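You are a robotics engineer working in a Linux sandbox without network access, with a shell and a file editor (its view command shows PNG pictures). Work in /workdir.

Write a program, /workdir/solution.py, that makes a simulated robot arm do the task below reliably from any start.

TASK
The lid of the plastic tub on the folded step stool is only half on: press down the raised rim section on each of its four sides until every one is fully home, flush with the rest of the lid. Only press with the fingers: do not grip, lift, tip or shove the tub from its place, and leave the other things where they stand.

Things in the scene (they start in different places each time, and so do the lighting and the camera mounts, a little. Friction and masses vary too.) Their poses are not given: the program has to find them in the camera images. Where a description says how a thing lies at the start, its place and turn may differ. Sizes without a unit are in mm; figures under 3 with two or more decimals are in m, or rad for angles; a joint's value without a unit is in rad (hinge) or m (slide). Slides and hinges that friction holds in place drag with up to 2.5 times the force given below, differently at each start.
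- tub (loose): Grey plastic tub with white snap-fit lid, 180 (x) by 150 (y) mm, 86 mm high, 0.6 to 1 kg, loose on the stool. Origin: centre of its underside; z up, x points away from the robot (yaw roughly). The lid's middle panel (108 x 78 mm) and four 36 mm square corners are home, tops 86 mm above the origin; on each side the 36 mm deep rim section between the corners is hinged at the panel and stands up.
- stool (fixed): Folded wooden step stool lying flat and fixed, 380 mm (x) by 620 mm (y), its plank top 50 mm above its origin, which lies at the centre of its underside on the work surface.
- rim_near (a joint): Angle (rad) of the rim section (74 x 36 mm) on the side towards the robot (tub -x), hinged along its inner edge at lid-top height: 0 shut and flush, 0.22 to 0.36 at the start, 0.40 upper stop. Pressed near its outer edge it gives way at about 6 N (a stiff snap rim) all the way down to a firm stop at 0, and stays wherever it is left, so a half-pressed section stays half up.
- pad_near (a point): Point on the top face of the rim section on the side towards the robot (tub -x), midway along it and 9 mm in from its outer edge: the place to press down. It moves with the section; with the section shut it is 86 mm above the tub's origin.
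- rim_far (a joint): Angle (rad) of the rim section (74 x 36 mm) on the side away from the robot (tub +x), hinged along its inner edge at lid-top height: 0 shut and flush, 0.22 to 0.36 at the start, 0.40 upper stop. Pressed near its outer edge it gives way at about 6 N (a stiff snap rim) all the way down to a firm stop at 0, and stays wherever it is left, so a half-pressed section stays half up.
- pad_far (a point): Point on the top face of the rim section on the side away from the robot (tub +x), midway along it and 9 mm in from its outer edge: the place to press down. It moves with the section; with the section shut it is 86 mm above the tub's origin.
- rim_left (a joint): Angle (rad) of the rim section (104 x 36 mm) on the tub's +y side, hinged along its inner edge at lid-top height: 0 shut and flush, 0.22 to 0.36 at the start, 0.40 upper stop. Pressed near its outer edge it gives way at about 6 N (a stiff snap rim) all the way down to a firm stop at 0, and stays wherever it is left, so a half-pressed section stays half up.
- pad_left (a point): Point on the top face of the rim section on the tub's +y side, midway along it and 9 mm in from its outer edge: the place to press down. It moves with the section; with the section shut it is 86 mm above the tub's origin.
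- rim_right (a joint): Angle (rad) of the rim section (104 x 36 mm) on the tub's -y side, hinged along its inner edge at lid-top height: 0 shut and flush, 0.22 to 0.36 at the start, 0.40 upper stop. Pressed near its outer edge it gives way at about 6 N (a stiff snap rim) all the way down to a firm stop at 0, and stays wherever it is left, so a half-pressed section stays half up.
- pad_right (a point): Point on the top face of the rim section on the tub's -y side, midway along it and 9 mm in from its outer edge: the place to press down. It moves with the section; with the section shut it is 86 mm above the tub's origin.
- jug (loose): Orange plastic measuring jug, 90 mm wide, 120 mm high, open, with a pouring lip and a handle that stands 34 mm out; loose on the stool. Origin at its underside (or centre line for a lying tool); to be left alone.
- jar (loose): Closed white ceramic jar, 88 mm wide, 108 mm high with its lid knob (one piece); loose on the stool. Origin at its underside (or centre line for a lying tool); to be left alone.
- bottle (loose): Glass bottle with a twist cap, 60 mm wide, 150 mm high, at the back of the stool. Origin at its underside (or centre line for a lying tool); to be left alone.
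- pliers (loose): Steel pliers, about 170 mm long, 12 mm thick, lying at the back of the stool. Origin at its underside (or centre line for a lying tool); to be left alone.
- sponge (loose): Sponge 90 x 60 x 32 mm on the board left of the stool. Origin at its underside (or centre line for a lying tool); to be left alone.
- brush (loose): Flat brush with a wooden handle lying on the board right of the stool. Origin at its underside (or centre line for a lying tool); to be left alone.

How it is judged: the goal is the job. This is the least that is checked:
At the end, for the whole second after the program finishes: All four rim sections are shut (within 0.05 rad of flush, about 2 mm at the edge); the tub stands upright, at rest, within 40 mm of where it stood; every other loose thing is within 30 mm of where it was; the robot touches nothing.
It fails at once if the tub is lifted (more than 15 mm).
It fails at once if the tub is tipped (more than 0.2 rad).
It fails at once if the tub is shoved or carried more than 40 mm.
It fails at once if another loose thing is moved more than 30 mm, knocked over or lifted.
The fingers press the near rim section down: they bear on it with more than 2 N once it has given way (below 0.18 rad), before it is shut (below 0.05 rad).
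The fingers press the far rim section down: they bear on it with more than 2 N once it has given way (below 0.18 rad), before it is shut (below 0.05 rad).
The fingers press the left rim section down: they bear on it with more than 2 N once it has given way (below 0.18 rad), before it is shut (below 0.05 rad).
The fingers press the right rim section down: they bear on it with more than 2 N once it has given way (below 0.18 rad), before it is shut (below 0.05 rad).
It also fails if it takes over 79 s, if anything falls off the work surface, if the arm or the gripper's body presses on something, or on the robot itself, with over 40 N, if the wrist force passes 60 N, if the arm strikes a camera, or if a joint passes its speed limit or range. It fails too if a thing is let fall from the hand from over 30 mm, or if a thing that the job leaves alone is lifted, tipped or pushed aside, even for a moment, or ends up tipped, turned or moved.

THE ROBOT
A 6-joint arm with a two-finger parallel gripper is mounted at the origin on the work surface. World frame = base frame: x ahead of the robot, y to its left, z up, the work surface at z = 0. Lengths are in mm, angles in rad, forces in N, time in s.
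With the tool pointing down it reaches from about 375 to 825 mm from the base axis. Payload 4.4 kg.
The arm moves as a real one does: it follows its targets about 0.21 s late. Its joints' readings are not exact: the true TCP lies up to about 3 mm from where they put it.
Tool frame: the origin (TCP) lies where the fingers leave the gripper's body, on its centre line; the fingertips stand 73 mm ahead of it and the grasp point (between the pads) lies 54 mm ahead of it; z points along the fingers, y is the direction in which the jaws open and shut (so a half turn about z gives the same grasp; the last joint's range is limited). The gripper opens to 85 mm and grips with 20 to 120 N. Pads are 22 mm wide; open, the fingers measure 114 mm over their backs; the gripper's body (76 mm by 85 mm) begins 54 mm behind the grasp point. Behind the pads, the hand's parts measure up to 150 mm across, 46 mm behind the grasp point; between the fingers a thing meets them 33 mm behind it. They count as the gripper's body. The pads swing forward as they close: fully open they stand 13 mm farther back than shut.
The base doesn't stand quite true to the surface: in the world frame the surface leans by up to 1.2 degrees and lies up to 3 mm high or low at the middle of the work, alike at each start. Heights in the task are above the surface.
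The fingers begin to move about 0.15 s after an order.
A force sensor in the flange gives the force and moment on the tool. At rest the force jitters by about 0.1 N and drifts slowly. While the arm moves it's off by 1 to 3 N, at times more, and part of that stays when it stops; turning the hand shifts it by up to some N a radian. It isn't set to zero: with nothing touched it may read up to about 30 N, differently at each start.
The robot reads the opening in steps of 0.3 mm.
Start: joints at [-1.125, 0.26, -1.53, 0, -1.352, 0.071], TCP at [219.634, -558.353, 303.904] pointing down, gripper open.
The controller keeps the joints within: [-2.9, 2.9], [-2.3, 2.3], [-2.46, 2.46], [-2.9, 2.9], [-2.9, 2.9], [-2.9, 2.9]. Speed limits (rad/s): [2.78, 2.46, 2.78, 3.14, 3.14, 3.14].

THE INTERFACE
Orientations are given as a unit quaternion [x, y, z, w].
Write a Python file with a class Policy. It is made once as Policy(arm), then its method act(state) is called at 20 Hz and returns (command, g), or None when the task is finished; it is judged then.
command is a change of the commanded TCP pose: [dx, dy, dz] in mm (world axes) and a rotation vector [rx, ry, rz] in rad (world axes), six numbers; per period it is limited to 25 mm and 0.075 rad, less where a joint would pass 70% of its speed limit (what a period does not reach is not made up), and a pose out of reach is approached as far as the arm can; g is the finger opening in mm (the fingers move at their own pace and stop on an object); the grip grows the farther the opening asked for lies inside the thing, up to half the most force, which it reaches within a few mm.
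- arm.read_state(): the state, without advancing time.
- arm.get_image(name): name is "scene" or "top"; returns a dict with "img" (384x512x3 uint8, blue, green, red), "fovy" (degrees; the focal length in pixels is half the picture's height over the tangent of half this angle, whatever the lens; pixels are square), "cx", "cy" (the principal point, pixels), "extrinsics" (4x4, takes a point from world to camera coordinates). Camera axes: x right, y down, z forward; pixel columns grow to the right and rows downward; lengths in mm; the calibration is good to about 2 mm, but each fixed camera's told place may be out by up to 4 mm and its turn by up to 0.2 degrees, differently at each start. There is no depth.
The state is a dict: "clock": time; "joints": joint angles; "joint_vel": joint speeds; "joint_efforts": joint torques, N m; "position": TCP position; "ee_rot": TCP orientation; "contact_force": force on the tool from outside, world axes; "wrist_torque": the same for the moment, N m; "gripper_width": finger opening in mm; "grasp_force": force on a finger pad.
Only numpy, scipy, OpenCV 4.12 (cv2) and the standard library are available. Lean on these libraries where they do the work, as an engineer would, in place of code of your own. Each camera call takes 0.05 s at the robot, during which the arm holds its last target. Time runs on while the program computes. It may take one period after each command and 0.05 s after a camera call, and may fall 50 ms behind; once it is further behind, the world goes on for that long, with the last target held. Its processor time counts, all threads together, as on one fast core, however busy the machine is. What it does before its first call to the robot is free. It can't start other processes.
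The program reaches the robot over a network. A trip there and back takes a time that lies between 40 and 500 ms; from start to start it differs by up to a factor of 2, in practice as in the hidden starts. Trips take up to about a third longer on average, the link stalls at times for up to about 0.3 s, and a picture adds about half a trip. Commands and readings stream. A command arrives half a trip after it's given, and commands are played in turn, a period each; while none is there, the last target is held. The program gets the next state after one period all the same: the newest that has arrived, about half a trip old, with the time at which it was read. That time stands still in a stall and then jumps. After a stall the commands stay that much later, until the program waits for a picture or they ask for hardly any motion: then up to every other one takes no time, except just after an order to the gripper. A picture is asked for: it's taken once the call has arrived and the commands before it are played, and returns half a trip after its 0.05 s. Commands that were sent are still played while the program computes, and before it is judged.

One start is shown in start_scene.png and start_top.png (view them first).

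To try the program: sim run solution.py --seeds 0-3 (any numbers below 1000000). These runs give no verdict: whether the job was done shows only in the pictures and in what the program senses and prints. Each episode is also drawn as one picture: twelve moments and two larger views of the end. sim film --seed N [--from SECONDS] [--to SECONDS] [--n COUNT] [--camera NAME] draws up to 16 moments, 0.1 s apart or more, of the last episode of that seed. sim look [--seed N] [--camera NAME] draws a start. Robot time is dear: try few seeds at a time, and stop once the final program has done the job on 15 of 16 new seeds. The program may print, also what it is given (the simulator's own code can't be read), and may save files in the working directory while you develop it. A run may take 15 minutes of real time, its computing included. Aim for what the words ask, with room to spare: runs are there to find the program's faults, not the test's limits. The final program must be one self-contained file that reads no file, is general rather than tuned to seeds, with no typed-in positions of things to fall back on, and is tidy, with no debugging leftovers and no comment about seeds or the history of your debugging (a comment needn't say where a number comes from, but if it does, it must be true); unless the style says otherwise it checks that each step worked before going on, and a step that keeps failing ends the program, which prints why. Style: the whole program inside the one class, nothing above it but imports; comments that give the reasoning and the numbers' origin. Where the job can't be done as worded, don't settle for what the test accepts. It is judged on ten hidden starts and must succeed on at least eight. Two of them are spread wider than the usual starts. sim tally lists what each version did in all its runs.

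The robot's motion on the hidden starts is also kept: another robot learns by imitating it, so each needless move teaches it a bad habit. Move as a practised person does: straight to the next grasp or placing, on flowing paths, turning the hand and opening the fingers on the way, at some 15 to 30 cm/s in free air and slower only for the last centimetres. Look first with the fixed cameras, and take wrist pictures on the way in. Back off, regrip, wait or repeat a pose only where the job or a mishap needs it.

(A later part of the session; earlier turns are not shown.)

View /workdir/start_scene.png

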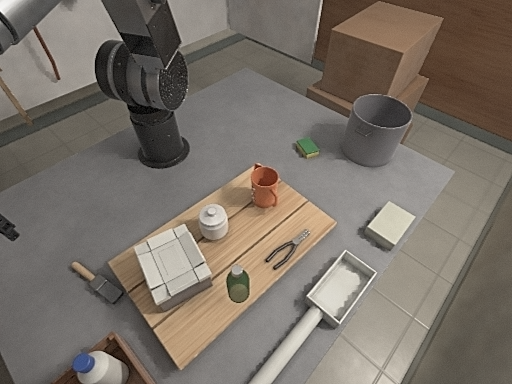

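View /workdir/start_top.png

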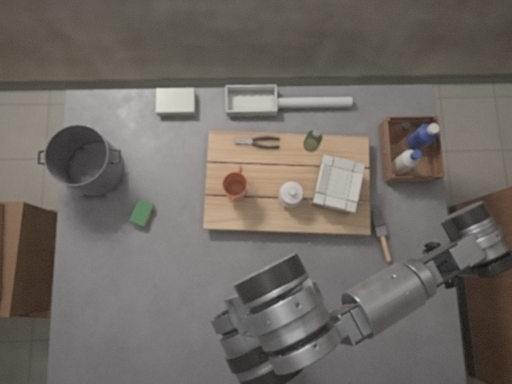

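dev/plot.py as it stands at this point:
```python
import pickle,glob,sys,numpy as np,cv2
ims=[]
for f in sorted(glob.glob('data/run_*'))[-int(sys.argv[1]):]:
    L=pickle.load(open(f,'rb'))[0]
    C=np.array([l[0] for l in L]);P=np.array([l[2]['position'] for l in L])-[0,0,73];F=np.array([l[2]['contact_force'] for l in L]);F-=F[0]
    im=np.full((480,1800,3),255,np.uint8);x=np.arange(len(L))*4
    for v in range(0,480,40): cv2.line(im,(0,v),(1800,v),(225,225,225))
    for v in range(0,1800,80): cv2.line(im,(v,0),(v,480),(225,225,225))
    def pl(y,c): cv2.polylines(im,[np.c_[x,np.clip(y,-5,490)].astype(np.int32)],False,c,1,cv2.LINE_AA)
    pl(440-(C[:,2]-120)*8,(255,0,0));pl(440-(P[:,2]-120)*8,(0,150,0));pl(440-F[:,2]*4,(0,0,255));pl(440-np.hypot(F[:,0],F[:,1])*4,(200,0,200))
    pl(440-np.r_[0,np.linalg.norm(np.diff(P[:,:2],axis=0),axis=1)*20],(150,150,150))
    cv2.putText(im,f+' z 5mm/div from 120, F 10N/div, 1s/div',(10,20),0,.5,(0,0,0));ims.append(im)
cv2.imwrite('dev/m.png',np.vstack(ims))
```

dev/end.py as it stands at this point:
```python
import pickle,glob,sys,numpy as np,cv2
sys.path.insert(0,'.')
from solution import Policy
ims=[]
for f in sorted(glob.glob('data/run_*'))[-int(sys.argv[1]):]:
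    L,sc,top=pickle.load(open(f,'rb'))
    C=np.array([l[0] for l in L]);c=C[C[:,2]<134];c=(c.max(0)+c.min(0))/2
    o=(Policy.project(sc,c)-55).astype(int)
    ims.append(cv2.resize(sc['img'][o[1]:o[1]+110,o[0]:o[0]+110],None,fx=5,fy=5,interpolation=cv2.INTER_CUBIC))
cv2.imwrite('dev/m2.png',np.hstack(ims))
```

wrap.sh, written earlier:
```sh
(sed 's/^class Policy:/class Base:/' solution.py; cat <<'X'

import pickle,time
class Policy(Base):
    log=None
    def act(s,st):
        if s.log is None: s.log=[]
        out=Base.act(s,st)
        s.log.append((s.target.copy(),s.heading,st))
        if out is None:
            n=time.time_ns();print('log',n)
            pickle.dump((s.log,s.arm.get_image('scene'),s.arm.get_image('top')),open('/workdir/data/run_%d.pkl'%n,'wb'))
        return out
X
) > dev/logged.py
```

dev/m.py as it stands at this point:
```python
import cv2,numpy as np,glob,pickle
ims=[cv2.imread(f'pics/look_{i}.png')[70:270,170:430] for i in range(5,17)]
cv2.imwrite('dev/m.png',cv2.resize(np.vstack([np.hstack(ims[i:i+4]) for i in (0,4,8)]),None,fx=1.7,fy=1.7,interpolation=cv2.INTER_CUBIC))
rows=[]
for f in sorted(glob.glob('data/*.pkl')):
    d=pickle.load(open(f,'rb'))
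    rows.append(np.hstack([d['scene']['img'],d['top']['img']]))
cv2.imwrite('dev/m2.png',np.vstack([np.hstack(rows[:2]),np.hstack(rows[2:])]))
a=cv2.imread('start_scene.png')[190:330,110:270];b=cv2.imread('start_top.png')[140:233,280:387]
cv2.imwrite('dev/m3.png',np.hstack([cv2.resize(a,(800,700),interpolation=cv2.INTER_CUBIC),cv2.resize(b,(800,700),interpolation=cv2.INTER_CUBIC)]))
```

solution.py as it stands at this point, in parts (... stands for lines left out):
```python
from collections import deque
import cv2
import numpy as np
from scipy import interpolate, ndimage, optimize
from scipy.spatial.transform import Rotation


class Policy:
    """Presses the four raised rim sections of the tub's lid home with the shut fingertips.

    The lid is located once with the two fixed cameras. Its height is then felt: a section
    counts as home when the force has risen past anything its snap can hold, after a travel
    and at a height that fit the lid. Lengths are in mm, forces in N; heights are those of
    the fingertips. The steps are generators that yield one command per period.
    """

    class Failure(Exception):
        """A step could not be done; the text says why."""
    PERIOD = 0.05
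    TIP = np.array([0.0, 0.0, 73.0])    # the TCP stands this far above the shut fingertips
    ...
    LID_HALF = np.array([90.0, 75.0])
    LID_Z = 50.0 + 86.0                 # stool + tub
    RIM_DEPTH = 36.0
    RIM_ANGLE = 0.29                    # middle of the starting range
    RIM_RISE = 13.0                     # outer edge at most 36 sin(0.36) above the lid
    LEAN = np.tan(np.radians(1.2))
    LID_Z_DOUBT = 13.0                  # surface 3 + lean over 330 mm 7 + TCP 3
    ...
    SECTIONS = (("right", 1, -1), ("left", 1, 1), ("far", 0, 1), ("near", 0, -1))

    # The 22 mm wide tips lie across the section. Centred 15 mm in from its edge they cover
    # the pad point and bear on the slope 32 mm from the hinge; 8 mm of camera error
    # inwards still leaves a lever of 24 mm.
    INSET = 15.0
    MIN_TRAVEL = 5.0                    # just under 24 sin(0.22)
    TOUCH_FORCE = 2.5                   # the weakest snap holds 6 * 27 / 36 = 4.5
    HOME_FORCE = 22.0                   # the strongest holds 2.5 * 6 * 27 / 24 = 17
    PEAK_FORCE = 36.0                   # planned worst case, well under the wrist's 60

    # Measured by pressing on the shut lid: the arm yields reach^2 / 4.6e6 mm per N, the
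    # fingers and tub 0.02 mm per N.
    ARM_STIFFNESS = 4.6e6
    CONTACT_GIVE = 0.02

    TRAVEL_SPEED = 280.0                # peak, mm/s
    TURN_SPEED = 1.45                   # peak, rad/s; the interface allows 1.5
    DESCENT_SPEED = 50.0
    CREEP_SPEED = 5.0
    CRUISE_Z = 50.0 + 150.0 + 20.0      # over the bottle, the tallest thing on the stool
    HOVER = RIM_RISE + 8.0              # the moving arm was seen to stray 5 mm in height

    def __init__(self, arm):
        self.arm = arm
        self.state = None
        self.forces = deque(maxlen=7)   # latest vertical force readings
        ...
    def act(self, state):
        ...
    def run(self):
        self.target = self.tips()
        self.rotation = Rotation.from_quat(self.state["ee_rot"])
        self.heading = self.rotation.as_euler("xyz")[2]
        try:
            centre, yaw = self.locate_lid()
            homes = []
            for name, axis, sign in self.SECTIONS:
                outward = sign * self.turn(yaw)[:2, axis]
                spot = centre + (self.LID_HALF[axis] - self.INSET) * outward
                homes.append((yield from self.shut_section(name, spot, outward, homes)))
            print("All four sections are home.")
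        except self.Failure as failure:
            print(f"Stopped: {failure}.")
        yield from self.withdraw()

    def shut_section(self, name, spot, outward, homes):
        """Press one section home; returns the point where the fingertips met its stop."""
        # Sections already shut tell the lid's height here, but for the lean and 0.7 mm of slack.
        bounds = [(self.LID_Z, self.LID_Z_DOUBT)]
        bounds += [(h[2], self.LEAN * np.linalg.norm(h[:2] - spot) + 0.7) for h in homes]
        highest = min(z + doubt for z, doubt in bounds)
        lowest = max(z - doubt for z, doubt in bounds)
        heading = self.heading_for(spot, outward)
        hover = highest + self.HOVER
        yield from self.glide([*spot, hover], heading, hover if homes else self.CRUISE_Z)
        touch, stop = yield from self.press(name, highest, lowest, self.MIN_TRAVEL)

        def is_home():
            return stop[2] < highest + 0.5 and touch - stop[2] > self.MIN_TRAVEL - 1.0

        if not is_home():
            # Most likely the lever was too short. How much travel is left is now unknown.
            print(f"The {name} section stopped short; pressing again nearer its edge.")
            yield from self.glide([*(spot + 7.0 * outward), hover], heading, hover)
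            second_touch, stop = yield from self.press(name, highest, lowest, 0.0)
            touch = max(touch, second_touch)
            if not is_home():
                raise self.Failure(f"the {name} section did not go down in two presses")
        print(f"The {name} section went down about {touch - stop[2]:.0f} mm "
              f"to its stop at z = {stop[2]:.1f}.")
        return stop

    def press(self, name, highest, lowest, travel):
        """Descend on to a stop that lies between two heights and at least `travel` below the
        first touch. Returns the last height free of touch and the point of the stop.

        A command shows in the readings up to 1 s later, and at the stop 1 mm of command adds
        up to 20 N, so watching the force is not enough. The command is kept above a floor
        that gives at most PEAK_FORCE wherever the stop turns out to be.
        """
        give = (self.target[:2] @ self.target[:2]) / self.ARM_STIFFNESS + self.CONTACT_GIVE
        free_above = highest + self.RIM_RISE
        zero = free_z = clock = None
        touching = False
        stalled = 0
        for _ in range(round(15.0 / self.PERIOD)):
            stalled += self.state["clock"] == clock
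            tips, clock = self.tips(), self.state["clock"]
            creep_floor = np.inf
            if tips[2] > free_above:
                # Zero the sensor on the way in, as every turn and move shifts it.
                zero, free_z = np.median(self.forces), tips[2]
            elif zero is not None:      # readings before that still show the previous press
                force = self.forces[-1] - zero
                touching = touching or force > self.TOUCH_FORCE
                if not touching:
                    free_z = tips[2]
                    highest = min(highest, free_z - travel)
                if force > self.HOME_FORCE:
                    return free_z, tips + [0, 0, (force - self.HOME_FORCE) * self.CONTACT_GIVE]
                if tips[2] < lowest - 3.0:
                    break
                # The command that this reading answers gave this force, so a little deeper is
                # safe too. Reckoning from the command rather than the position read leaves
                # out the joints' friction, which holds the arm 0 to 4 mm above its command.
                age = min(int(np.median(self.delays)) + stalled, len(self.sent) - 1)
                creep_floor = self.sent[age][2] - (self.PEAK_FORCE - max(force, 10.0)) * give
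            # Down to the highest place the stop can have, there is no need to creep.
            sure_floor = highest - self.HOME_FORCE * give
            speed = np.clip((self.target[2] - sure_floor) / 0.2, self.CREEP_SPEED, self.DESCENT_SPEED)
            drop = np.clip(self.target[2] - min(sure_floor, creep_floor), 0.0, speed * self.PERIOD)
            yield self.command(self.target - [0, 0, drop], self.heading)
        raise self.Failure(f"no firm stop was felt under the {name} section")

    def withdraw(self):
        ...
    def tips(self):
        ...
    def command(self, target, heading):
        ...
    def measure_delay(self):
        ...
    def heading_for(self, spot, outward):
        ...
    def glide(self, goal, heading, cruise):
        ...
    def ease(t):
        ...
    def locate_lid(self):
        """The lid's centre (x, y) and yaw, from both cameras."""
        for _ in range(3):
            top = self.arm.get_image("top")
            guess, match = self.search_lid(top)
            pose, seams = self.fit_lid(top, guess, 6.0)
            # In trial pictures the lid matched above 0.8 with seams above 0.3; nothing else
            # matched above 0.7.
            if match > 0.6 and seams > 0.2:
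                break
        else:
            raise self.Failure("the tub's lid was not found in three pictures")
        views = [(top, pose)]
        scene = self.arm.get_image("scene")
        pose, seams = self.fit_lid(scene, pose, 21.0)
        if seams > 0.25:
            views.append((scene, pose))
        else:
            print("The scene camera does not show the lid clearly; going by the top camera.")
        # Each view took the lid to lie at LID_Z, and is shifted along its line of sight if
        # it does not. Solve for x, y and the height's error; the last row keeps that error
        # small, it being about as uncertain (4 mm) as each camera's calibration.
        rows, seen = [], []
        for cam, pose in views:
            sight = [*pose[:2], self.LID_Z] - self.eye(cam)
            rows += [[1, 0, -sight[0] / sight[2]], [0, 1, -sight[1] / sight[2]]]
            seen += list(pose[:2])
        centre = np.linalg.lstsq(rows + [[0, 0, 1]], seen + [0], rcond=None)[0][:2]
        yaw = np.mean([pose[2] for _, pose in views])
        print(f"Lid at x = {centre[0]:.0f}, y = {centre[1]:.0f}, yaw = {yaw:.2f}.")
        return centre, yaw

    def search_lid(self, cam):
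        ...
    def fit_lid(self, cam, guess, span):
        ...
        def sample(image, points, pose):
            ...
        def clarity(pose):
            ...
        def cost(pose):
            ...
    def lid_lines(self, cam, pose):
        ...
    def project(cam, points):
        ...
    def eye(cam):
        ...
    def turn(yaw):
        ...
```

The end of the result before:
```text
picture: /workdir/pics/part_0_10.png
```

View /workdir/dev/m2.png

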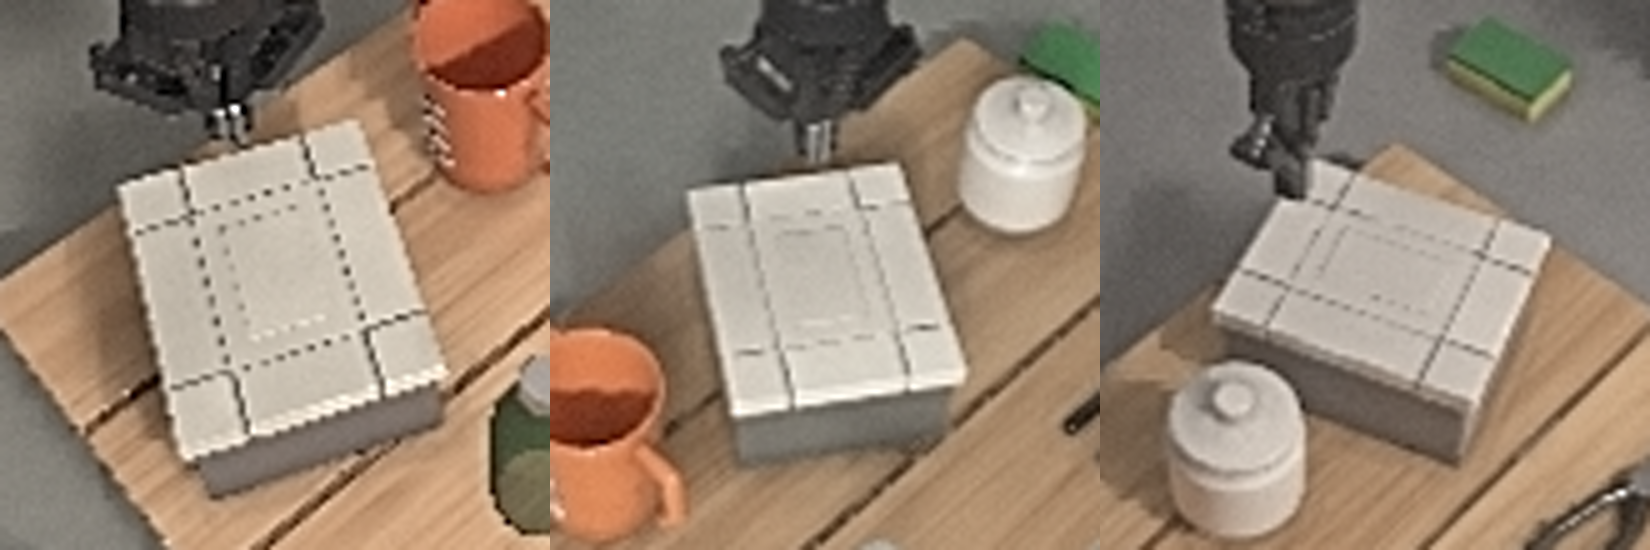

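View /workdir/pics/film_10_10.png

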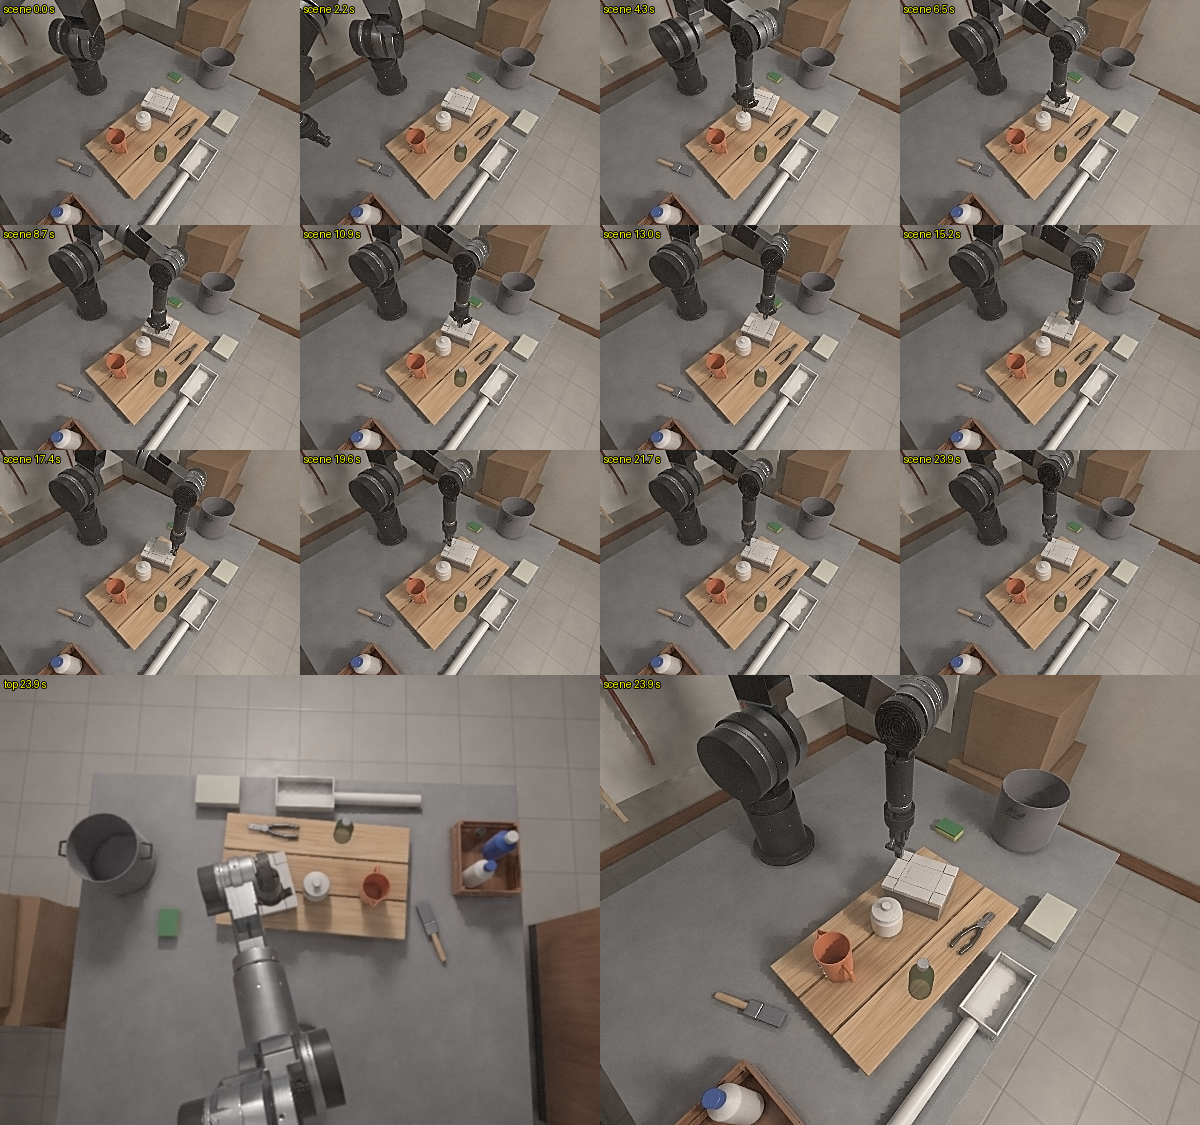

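```bash
cd /workdir; cat > dev/ed.py <<'E'
s=open('solution.py').read()
def rep(a,b):
    global s
    assert s.count(a)==1,a
    s=s.replace(a,b)
rep('''    CREEP_SPEED = 5.0
''','')
rep('''            creep_floor = np.inf
''','''            age = min(int(np.median(self.delays)) + stalled, len(self.sent) - 1)
            creep_floor = np.inf
''')
rep('''                age = min(int(np.median(self.delays)) + stalled, len(self.sent) - 1)
                creep_floor = self.sent[age][2] - (self.PEAK_FORCE - max(force, 10.0)) * give
''','''                creep_floor = self.sent[age][2] - (self.PEAK_FORCE - force) * give
''')
rep('''            speed = np.clip((self.target[2] - sure_floor) / 0.2, self.CREEP_SPEED, self.DESCENT_SPEED)
''','''            # Brake towards it within 0.2 s, to the pace at which the creep floor recedes
            # under a middling snap of 10 N: the creep is then even, not stop-and-go.
            creep = (self.PEAK_FORCE - 10.0) * give / (age * self.PERIOD)
            speed = np.clip((self.target[2] - sure_floor) / 0.2, creep, self.DESCENT_SPEED)
''')
rep('''self.press(name, highest, lowest, 0.0)''','''self.press(name, min(highest, stop[2]), lowest, 0.0)''')
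open('solution.py','w').write(s)
E
python3 dev/ed.py; sh dev/wrap.sh
mkdir -p looks; for s in $(seq 100 147); do p=$(sim look --seed $s --camera top | awk '{print $2}'); mv $p looks/top_$s.png; done
cat > dev/tv2.py <<'E'
import sys,glob,pickle,cv2,numpy as np
sys.path.insert(0,'.')
from solution import Policy
np.set_printoptions(precision=2,suppress=True)
v=Policy(None);d=pickle.load(open(sorted(glob.glob('data/cap*'))[0],'rb'));T=[]
for f in sorted(glob.glob('looks/top*')):
    c=dict(d['top']);c['img']=cv2.imread(f);g,m=v.search_lid(c);p,s=v.fit_lid(c,g,6.)
    se,_=v.lid_lines(c,p);px=v.project(c,se[:,0]@v.turn(p[2]).T+[*p[:2],136]);o=(px.mean(0)-40).astype(int)
    im=cv2.resize(c['img'][o[1]:o[1]+80,o[0]:o[0]+80],None,fx=3,fy=3,interpolation=cv2.INTER_CUBIC)
    for q in ((px-o+.5)*3-.5)[::2]: im[int(q[1]+.5),int(q[0]+.5)]=(0,0,255)
    T.append(im)
    c['img']=c['img'].copy();cv2.circle(c['img'],tuple(map(int,o+40)),36,(110,140,170),-1);g2,m2=v.search_lid(c);_,s2=v.fit_lid(c,g2,6.)
    print(f[-7:-4],p,'%.2f %.2f | lid painted out %.2f %.2f'%(m,s,m2,s2))
cv2.imwrite('dev/m2.png',np.vstack([np.hstack(T[i:i+8]) for i in range(0,48,8)]))
E
python3 dev/tv2.py
(cat dev/logged.py; cat <<'E'
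    def press(s,name,hi,lo,travel):
        s.HOME_FORCE=4.0 if (travel and name in('right','far')) else 22.0
        return (yield from Base.press(s,name,hi,lo,travel))
E
) > dev/retry.py; sim run dev/retry.py --seeds 20; python3 dev/plot.py 1
```

View /workdir/dev/m2.png

View /workdir/dev/m.png

```text
100 [423.47 286.08  -0.04] 0.88 0.40 | lid painted out 0.61 0.00
101 [ 531.67 -319.91    0.31] 0.88 0.43 | lid painted out 0.55 0.05
102 [522.03 134.95  -0.08] 0.89 0.38 | lid painted out 0.57 0.00
103 [587.25 -77.52   0.03] 0.82 0.39 | lid painted out 0.55 0.00
104 [524.6  176.32  -0.22] 0.87 0.45 | lid painted out 0.55 0.02
105 [ 557.98 -249.57    0.23] 0.85 0.43 | lid painted out 0.53 0.03
106 [464.16 250.89   0.06] 0.90 0.39 | lid painted out 0.54 0.01
107 [569.89 185.09  -0.17] 0.87 0.41 | lid painted out 0.56 0.00
108 [533.53  45.29   0.23] 0.88 0.46 | lid painted out 0.59 0.09
109 [592.23 -39.9   -0.01] 0.86 0.44 | lid painted out 0.59 0.00
110 [541.57 188.85   0.33] 0.89 0.47 | lid painted out 0.60 0.00
111 [ 500.84 -245.73    0.06] 0.86 0.34 | lid painted out 0.55 -0.01
112 [546.61 259.52   0.15] 0.87 0.39 | lid painted out 0.60 0.00
113 [ 465.49 -296.41   -0.38] 0.88 0.42 | lid painted out 0.59 -0.00
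114 [591.27  36.09  -0.31] 0.87 0.42 | lid painted out 0.56 0.14
115 [ 564.36 -314.51   -0.03] 0.87 0.37 | lid painted out 0.54 0.01
116 [ 542.   -254.12   -0.34] 0.84 0.40 | lid painted out 0.57 0.01
117 [535.21 -98.03   0.22] 0.89 0.45 | lid painted out 0.52 0.01
118 [ 533.47 -287.27    0.34] 0.87 0.43 | lid painted out 0.60 0.03
119 [519.72  46.14  -0.21] 0.89 0.46 | lid painted out 0.68 0.11
120 [493.01 257.5    0.09] 0.86 0.38 | lid painted out 0.61 0.08
121 [ 493.88 -105.63   -0.04] 0.87 0.35 | lid painted out 0.60 0.01
122 [ 534.6  -307.7    -0.31] 0.88 0.39 | lid painted out 0.62 0.10
123 [513.42 -33.38  -0.14] 0.91 0.43 | lid painted out 0.61 0.00
124 [ 498.89 -157.35    0.29] 0.84 0.48 | lid painted out 0.63 -0.00
125 [ 553.27 -203.57   -0.02] 0.90 0.37 | lid painted out 0.57 -0.00
126 [568.77 134.03   0.16] 0.90 0.42 | lid painted out 0.53 0.00
127 [494.97 116.02   0.15] 0.88 0.41 | lid painted out 0.56 0.01
128 [544.41  33.12  -0.01] 0.89 0.43 | lid painted out 0.61 0.01
129 [510.31 -22.85   0.17] 0.88 0.41 | lid painted out 0.65 0.01
130 [476.91 209.01  -0.04] 0.90 0.36 | lid painted out 0.59 0.00
131 [610.39   1.29   0.2 ] 0.86 0.42 | lid painted out 0.57 0.06
132 [489.79 231.28   0.08] 0.90 0.41 | lid painted out 0.56 -0.01
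133 [480.96  92.19  -0.17] 0.87 0.39 | lid painted out 0.51 0.04
134 [578.62 -17.52   0.48] 0.86 0.40 | lid painted out 0.59 0.00
135 [ 505.51 -321.86    0.14] 0.83 0.45 | lid painted out 0.61 0.07
136 [520.68 136.07  -0.06] 0.91 0.40 | lid painted out 0.53 -0.00
137 [ 533.14 -217.3    -0.34] 0.88 0.44 | lid painted out 0.55 0.01
138 [500.6  298.03   0.01] 0.89 0.38 | lid painted out 0.59 0.00
139 [ 506.74 -235.33    0.21] 0.88 0.40 | lid painted out 0.51 0.07
140 [ 590.67 -129.43   -0.65] 0.88 0.44 | lid painted out 0.58 0.01
141 [ 446.36 -255.5     0.02] 0.89 0.40 | lid painted out 0.59 0.03
142 [566.9   17.43   0.02] 0.88 0.36 | lid painted out 0.58 0.01
143 [ 502.77 -293.36   -0.17] 0.88 0.38 | lid painted out 0.50 0.02
144 [ 443.36 -277.7     0.19] 0.88 0.44 | lid painted out 0.52 0.01
145 [529.13 150.06  -0.22] 0.89 0.42 | lid painted out 0.58 0.08
146 [ 506.13 -124.03    0.09] 0.87 0.38 | lid painted out 0.56 -0.00
147 [ 494.95 -218.76    0.19] 0.86 0.43 | lid painted out 0.58 0.01
seed 20: ran (29.6 s, 0.13 s of it while the program computed)
  peaks (forces smoothed over 0.04 s; joint_speed as a share of its limit): {'wrist_N': 36.12, 'joint_speed': 0.48}
  printed:
    Lid at x = 567, y = 65, yaw = -0.18.
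    The right section stopped short; pressing again nearer its edge.
    The right section went down about 12 mm to its stop at z = 130.9.
    The left section went down about 10 mm to its stop at z = 131.5.
    The far section stopped short; pressing again nearer its edge.
    The far section went down about 13 mm to its stop at z = 131.5.
    The near section went down about 17 mm to its stop at z = 130.8.
    All four sections are home.
    log 1799213739860633751
seed 20 drawn, picture: /workdir/pics/film_11_20.png
1 run
```

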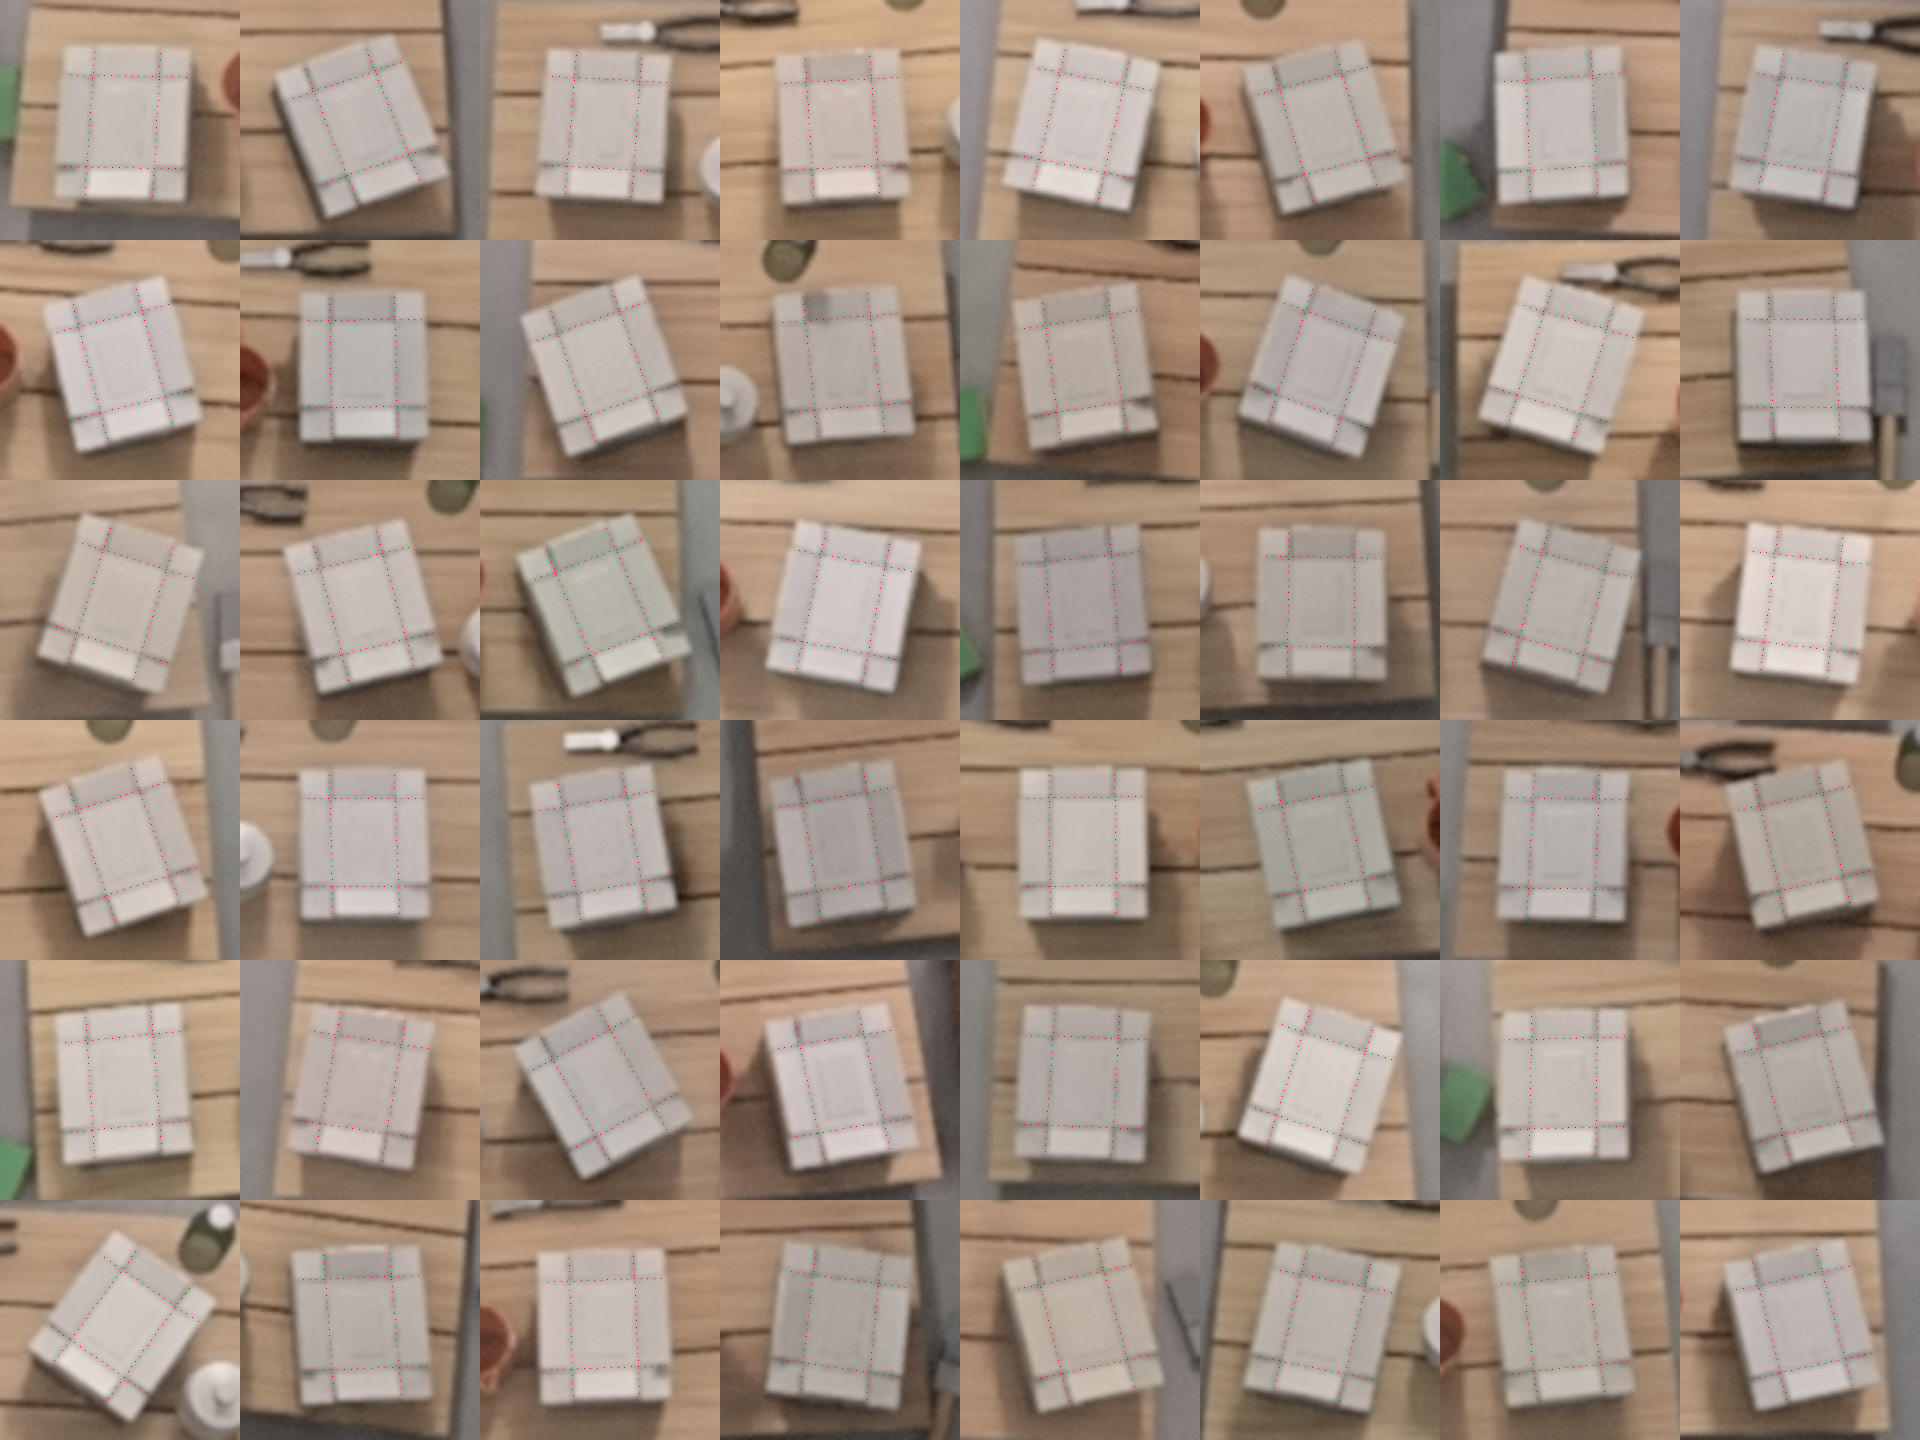

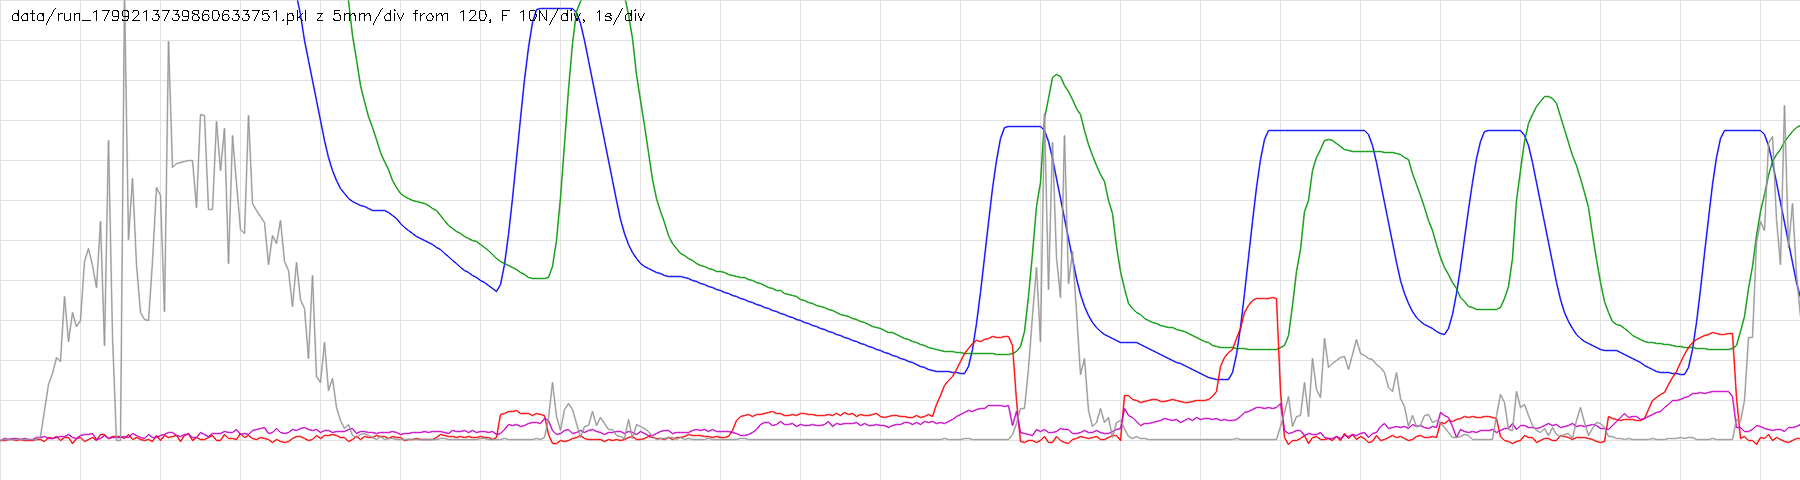

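```bash
cd /workdir; python3 - <<'E'
import pickle,glob,numpy as np
np.set_printoptions(precision=1,suppress=True)
L=pickle.load(open(sorted(glob.glob('data/run_*'))[-1],'rb'))[0]
for c,h,s in L[440:500]: print('%.2f'%s['clock'],c,s['position']-[0,0,73],s['contact_force']-L[0][2]['contact_force'])
E
```

```text
22.77 [499.2  77.3 158.7] [614.3  54.3 148.6] [-1.1 -3.3  0.7]
22.81 [494.8  77.8 158.2] [604.   56.3 150.7] [-1.2 -2.5  0.3]
22.87 [493.2  78.  156.8] [589.5  59.4 153.1] [-1.3 -2.3  1.3]
22.93 [493.2  78.  154.7] [574.7  62.5 154.8] [-1.3 -2.1 -0. ]
22.97 [493.2  78.  152.2] [563.8  64.5 155.7] [-1.8 -1.9  0.6]
23.00 [493.2  78.  149.7] [555.2  66.  156.3] [-2.2 -1.5  0.1]
23.07 [493.2  78.  147.2] [538.7  68.7 157.4] [-0.5 -2.2 -0.4]
23.11 [493.2  78.  144.7] [529.2  70.  157.9] [-1.4 -2.9 -0.5]
23.17 [493.2  78.  142.2] [517.4  71.7 158.6] [-2.3 -2.2 -0.1]
23.22 [493.2  78.  139.7] [509.2  72.7 159.1] [-2.7 -2.2  0.4]
23.27 [493.2  78.  137.8] [503.1  73.5 159.3] [-3.2 -2.   0.4]
23.32 [493.2  78.  136.4] [499.2  74.2 159.1] [-2.7 -2.1 -0.3]
23.35 [493.2  78.  135.3] [497.7  74.6 158.5] [-3.4 -2.6  0.2]
23.42 [493.2  78.  134.5] [496.3  75.5 156.2] [-3.  -2.6 -0.1]
23.47 [493.2  78.  133.9] [496.   76.1 154.2] [-2.2 -2.2  1.1]
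23.51 [493.2  78.  133.4] [495.8  76.5 152.1] [-2.7 -2.4  0.6]
23.56 [493.2  78.  133.1] [495.5  76.9 149.3] [-2.8 -1.8  0.4]
23.58 [493.2  78.  132.8] [495.3  77.  147.7] [-2.6 -2.5  0.5]
23.58 [493.2  78.  132.6] [495.3  77.  147.7] [-2.6 -2.5  0.5]
23.58 [493.2  78.  132.5] [495.3  77.  147.7] [-2.6 -2.5  0.5]
23.58 [493.2  78.  132.4] [495.3  77.  147.7] [-2.6 -2.5  0.5]
23.82 [493.2  78.  132.3] [492.8  77.4 135.8] [-3.  -2.9  9.4]
23.85 [493.2  78.  132.2] [492.8  77.5 135.3] [-5.6 -3.8 18.5]
23.92 [493.2  78.  132.1] [492.8  77.5 135.1] [-9.5 -4.8 18.8]
23.95 [493.2  78.  132.1] [492.8  77.5 135.1] [-10.9  -5.3  19.3]
24.01 [493.2  78.  132.1] [493.   77.6 135. ] [-10.5  -3.6  19.1]
24.07 [493.2  78.  132.1] [493.2  77.6 134.9] [-10.6  -3.   19.1]
24.11 [493.2  78.  132.1] [493.2  77.6 134.7] [-10.8  -2.8  19.2]
24.16 [493.2  78.  132.1] [493.3  77.7 134.6] [-10.6  -2.6  19.2]
24.22 [493.2  78.  132.1] [493.3  77.7 134.4] [-10.6  -2.3  18.9]
24.26 [493.2  78.  132.1] [493.3  77.7 134.3] [-10.5  -2.2  19. ]
24.32 [493.2  78.  132.1] [493.4  77.7 134.2] [-10.5  -2.1  18.9]
24.37 [493.2  78.  132.1] [493.4  77.7 134. ] [-10.2  -2.   18.7]
24.42 [493.2  78.  132.1] [493.3  77.7 133.7] [-10.5  -1.3  18.5]
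24.47 [493.2  78.  132.1] [493.3  77.7 133.5] [-10.3  -0.5  18.2]
24.51 [493.2  78.  132.1] [493.3  77.7 133.3] [-10.7  -0.3  18.4]
24.56 [493.2  78.  132. ] [493.3  77.7 133.2] [-10.4  -0.3  18.2]
24.60 [493.2  78.  131.9] [493.3  77.7 133.2] [-10.4  -0.6  18.6]
24.67 [493.2  78.  131.8] [493.3  77.7 133.1] [-10.5  -0.6  18.2]
24.72 [493.2  78.  131.7] [493.3  77.7 133.1] [-10.4  -0.4  18. ]
24.77 [493.2  78.  131.6] [493.3  77.7 133.2] [-10.7  -0.6  18.3]
24.81 [493.2  78.  131.5] [493.3  77.7 133.2] [-10.8  -0.6  18.1]
24.86 [493.2  78.  131.4] [493.3  77.7 133.1] [-10.3  -0.3  18.2]
24.91 [493.2  78.  131.3] [493.3  77.7 133.2] [-10.4  -0.4  18. ]
24.95 [493.2  78.  131.2] [493.3  77.7 133.1] [-10.6  -0.6  18.4]
25.00 [493.2  78.  131. ] [493.3  77.7 133.1] [-10.9  -0.5  18.2]
25.04 [493.2  78.  130.9] [493.3  77.7 133.1] [-11.2  -0.5  18.3]
25.12 [493.2  78.  130.8] [493.3  77.7 133. ] [-11.5  -0.4  17.9]
25.17 [493.2  78.  130.7] [493.3  77.7 133. ] [-11.3  -0.4  18. ]
25.22 [493.2  78.  130.7] [493.3  77.7 133. ] [-11.2   0.   18.4]
25.26 [493.2  78.  130.7] [493.3  77.7 132.9] [-11.5  -0.2  18.6]
25.32 [493.2  78.  130.7] [493.3  77.7 132.9] [-10.3  -0.9  18. ]
25.37 [493.2  78.  130.7] [493.4  77.7 132.9] [-10.3  -1.5  17.7]
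25.42 [493.2  78.  130.7] [493.4  77.7 132.8] [-10.7  -1.5  17.9]
25.47 [493.2  78.  130.7] [493.4  77.7 132.7] [-10.4  -1.6  18. ]
25.52 [493.2  78.  130.7] [493.4  77.7 132.6] [-10.4  -1.   18.5]
25.57 [493.2  78.  130.6] [493.4  77.7 132.3] [-10.3  -0.7  18.3]
25.62 [493.2  78.  130.5] [493.3  77.7 132.1] [-10.1  -0.4  17.8]
25.65 [493.2  78.  130.4] [493.3  77.7 132. ] [-10.2  -0.9  17.9]
25.70 [493.2  78.  130.3] [493.3  77.7 131.9] [-9.7 -0.4 18. ]
```

```bash
cd /workdir; cat > dev/ed.py <<'E'
s=open('solution.py').read()
def rep(a,b):
    global s
    assert s.count(a)==1,a
    s=s.replace(a,b)
rep('''    HOME_FORCE = 22.0                   # the strongest holds 2.5 * 6 * 27 / 24 = 17
    PEAK_FORCE = 36.0                   # planned worst case, well under the wrist's 60
''','''    # The snap is taken to hold what it is felt to hold, within these limits. The strongest
    # holds 2.5 * 6 * 27 / 24 = 17, and the tips' friction on the slope adds to that.
    SNAP_LIMITS = (14.0, 22.0)
    HOME_EXCESS = 8.0                   # this much above the snap can only be the stop
    PEAK_EXCESS = 22.0                  # so 36 to 44 at the most, against the wrist's 60
''')
rep('''        that gives at most PEAK_FORCE wherever the stop turns out to be.
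''','''        that limits the force to PEAK_EXCESS above the snap, wherever the stop turns out to be.
''')
rep('''        touching = False
''','''        touching = False
        snap = self.SNAP_LIMITS[0]
''')
rep('''                if force > self.HOME_FORCE:
                    return free_z, tips + [0, 0, (force - self.HOME_FORCE) * self.CONTACT_GIVE]
''','''                if tips[2] > highest:
                    snap = np.clip(force, snap, self.SNAP_LIMITS[1])
                if force > snap + self.HOME_EXCESS:
                    return free_z, tips + [0, 0, (force - snap) * self.CONTACT_GIVE]
''')
rep('''(self.PEAK_FORCE - force) * give''','''(snap + self.PEAK_EXCESS - force) * give''')
rep('''            sure_floor = highest - self.HOME_FORCE * give
            # Brake towards it within 0.2 s, to the pace at which the creep floor recedes
            # under a middling snap of 10 N: the creep is then even, not stop-and-go.
            creep = (self.PEAK_FORCE - 10.0) * give / (age * self.PERIOD)
''','''            sure_floor = highest - (snap + self.HOME_EXCESS) * give
            # Brake towards it with a time constant of 0.2 s, down to about the pace at which
            # the creep floor recedes: the creep is then even, not stop-and-go.
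            creep = 1.15 * self.PEAK_EXCESS * give / (age * self.PERIOD)
''')
rep('''            print("All four sections are home.")
''','''            # On a flat lid, however it leans, both opposite pairs have the same mean height.
            mismatch = abs(homes[0][2] + homes[1][2] - homes[2][2] - homes[3][2])
            if mismatch > 1.5:          # one section 0.05 rad up would make it 1.6
                raise self.Failure(f"the four stops are {mismatch:.1f} mm out of one plane")
            print(f"All four sections are home, in one plane to {mismatch:.1f} mm.")
''')
rep('''went down about {''','''went down up to {''')
rep('''            # In trial pictures the lid matched above 0.8 with seams above 0.3; nothing else
            # matched above 0.7.
            if match > 0.6 and seams > 0.2:
''','''            # In trial pictures the sum was above 1.15 for the lid, below 0.8 for all else.
            if match + seams > 0.95:
''')
rep('''has risen past anything its snap can hold''','''has risen well past what its snap holds''')
open('solution.py','w').write(s)
E
python3 dev/ed.py; sh dev/wrap.sh; sim run dev/logged.py --seeds 140;sim run dev/logged.py --seeds 100; python3 dev/plot.py 2; python3 dev/end.py 2
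```

View /workdir/dev/m.png

```text
seed 140: ran (21.59 s, 0.11 s of it while the program computed)
  peaks (forces smoothed over 0.04 s; joint_speed as a share of its limit): {'wrist_N': 34.53, 'joint_speed': 0.48}
  printed:
    Lid at x = 588, y = -132, yaw = -0.63.
    The right section went down up to 9 mm to its stop at z = 130.9.
    The left section went down up to 10 mm to its stop at z = 131.9.
    The far section went down up to 12 mm to its stop at z = 132.0.
    The near section went down up to 8 mm to its stop at z = 130.9.
    All four sections are home, in one plane to 0.0 mm.
    log 1799213813767029596
seed 140 drawn, picture: /workdir/pics/film_12_140.png
1 run
seed 100: ran (24.64 s, 0.14 s of it while the program computed)
  peaks (forces smoothed over 0.04 s; joint_speed as a share of its limit): {'wrist_N': 35.15, 'joint_speed': 0.49}
  printed:
    Lid at x = 420, y = 281, yaw = -0.04.
    The right section went down up to 8 mm to its stop at z = 129.8.
    The left section went down up to 11 mm to its stop at z = 130.0.
    The far section went down up to 8 mm to its stop at z = 130.7.
    The near section went down up to 10 mm to its stop at z = 129.1.
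    All four sections are home, in one plane to 0.0 mm.
    log 1799213839297193904
seed 100 drawn, picture: /workdir/pics/film_13_100.png
1 run
```

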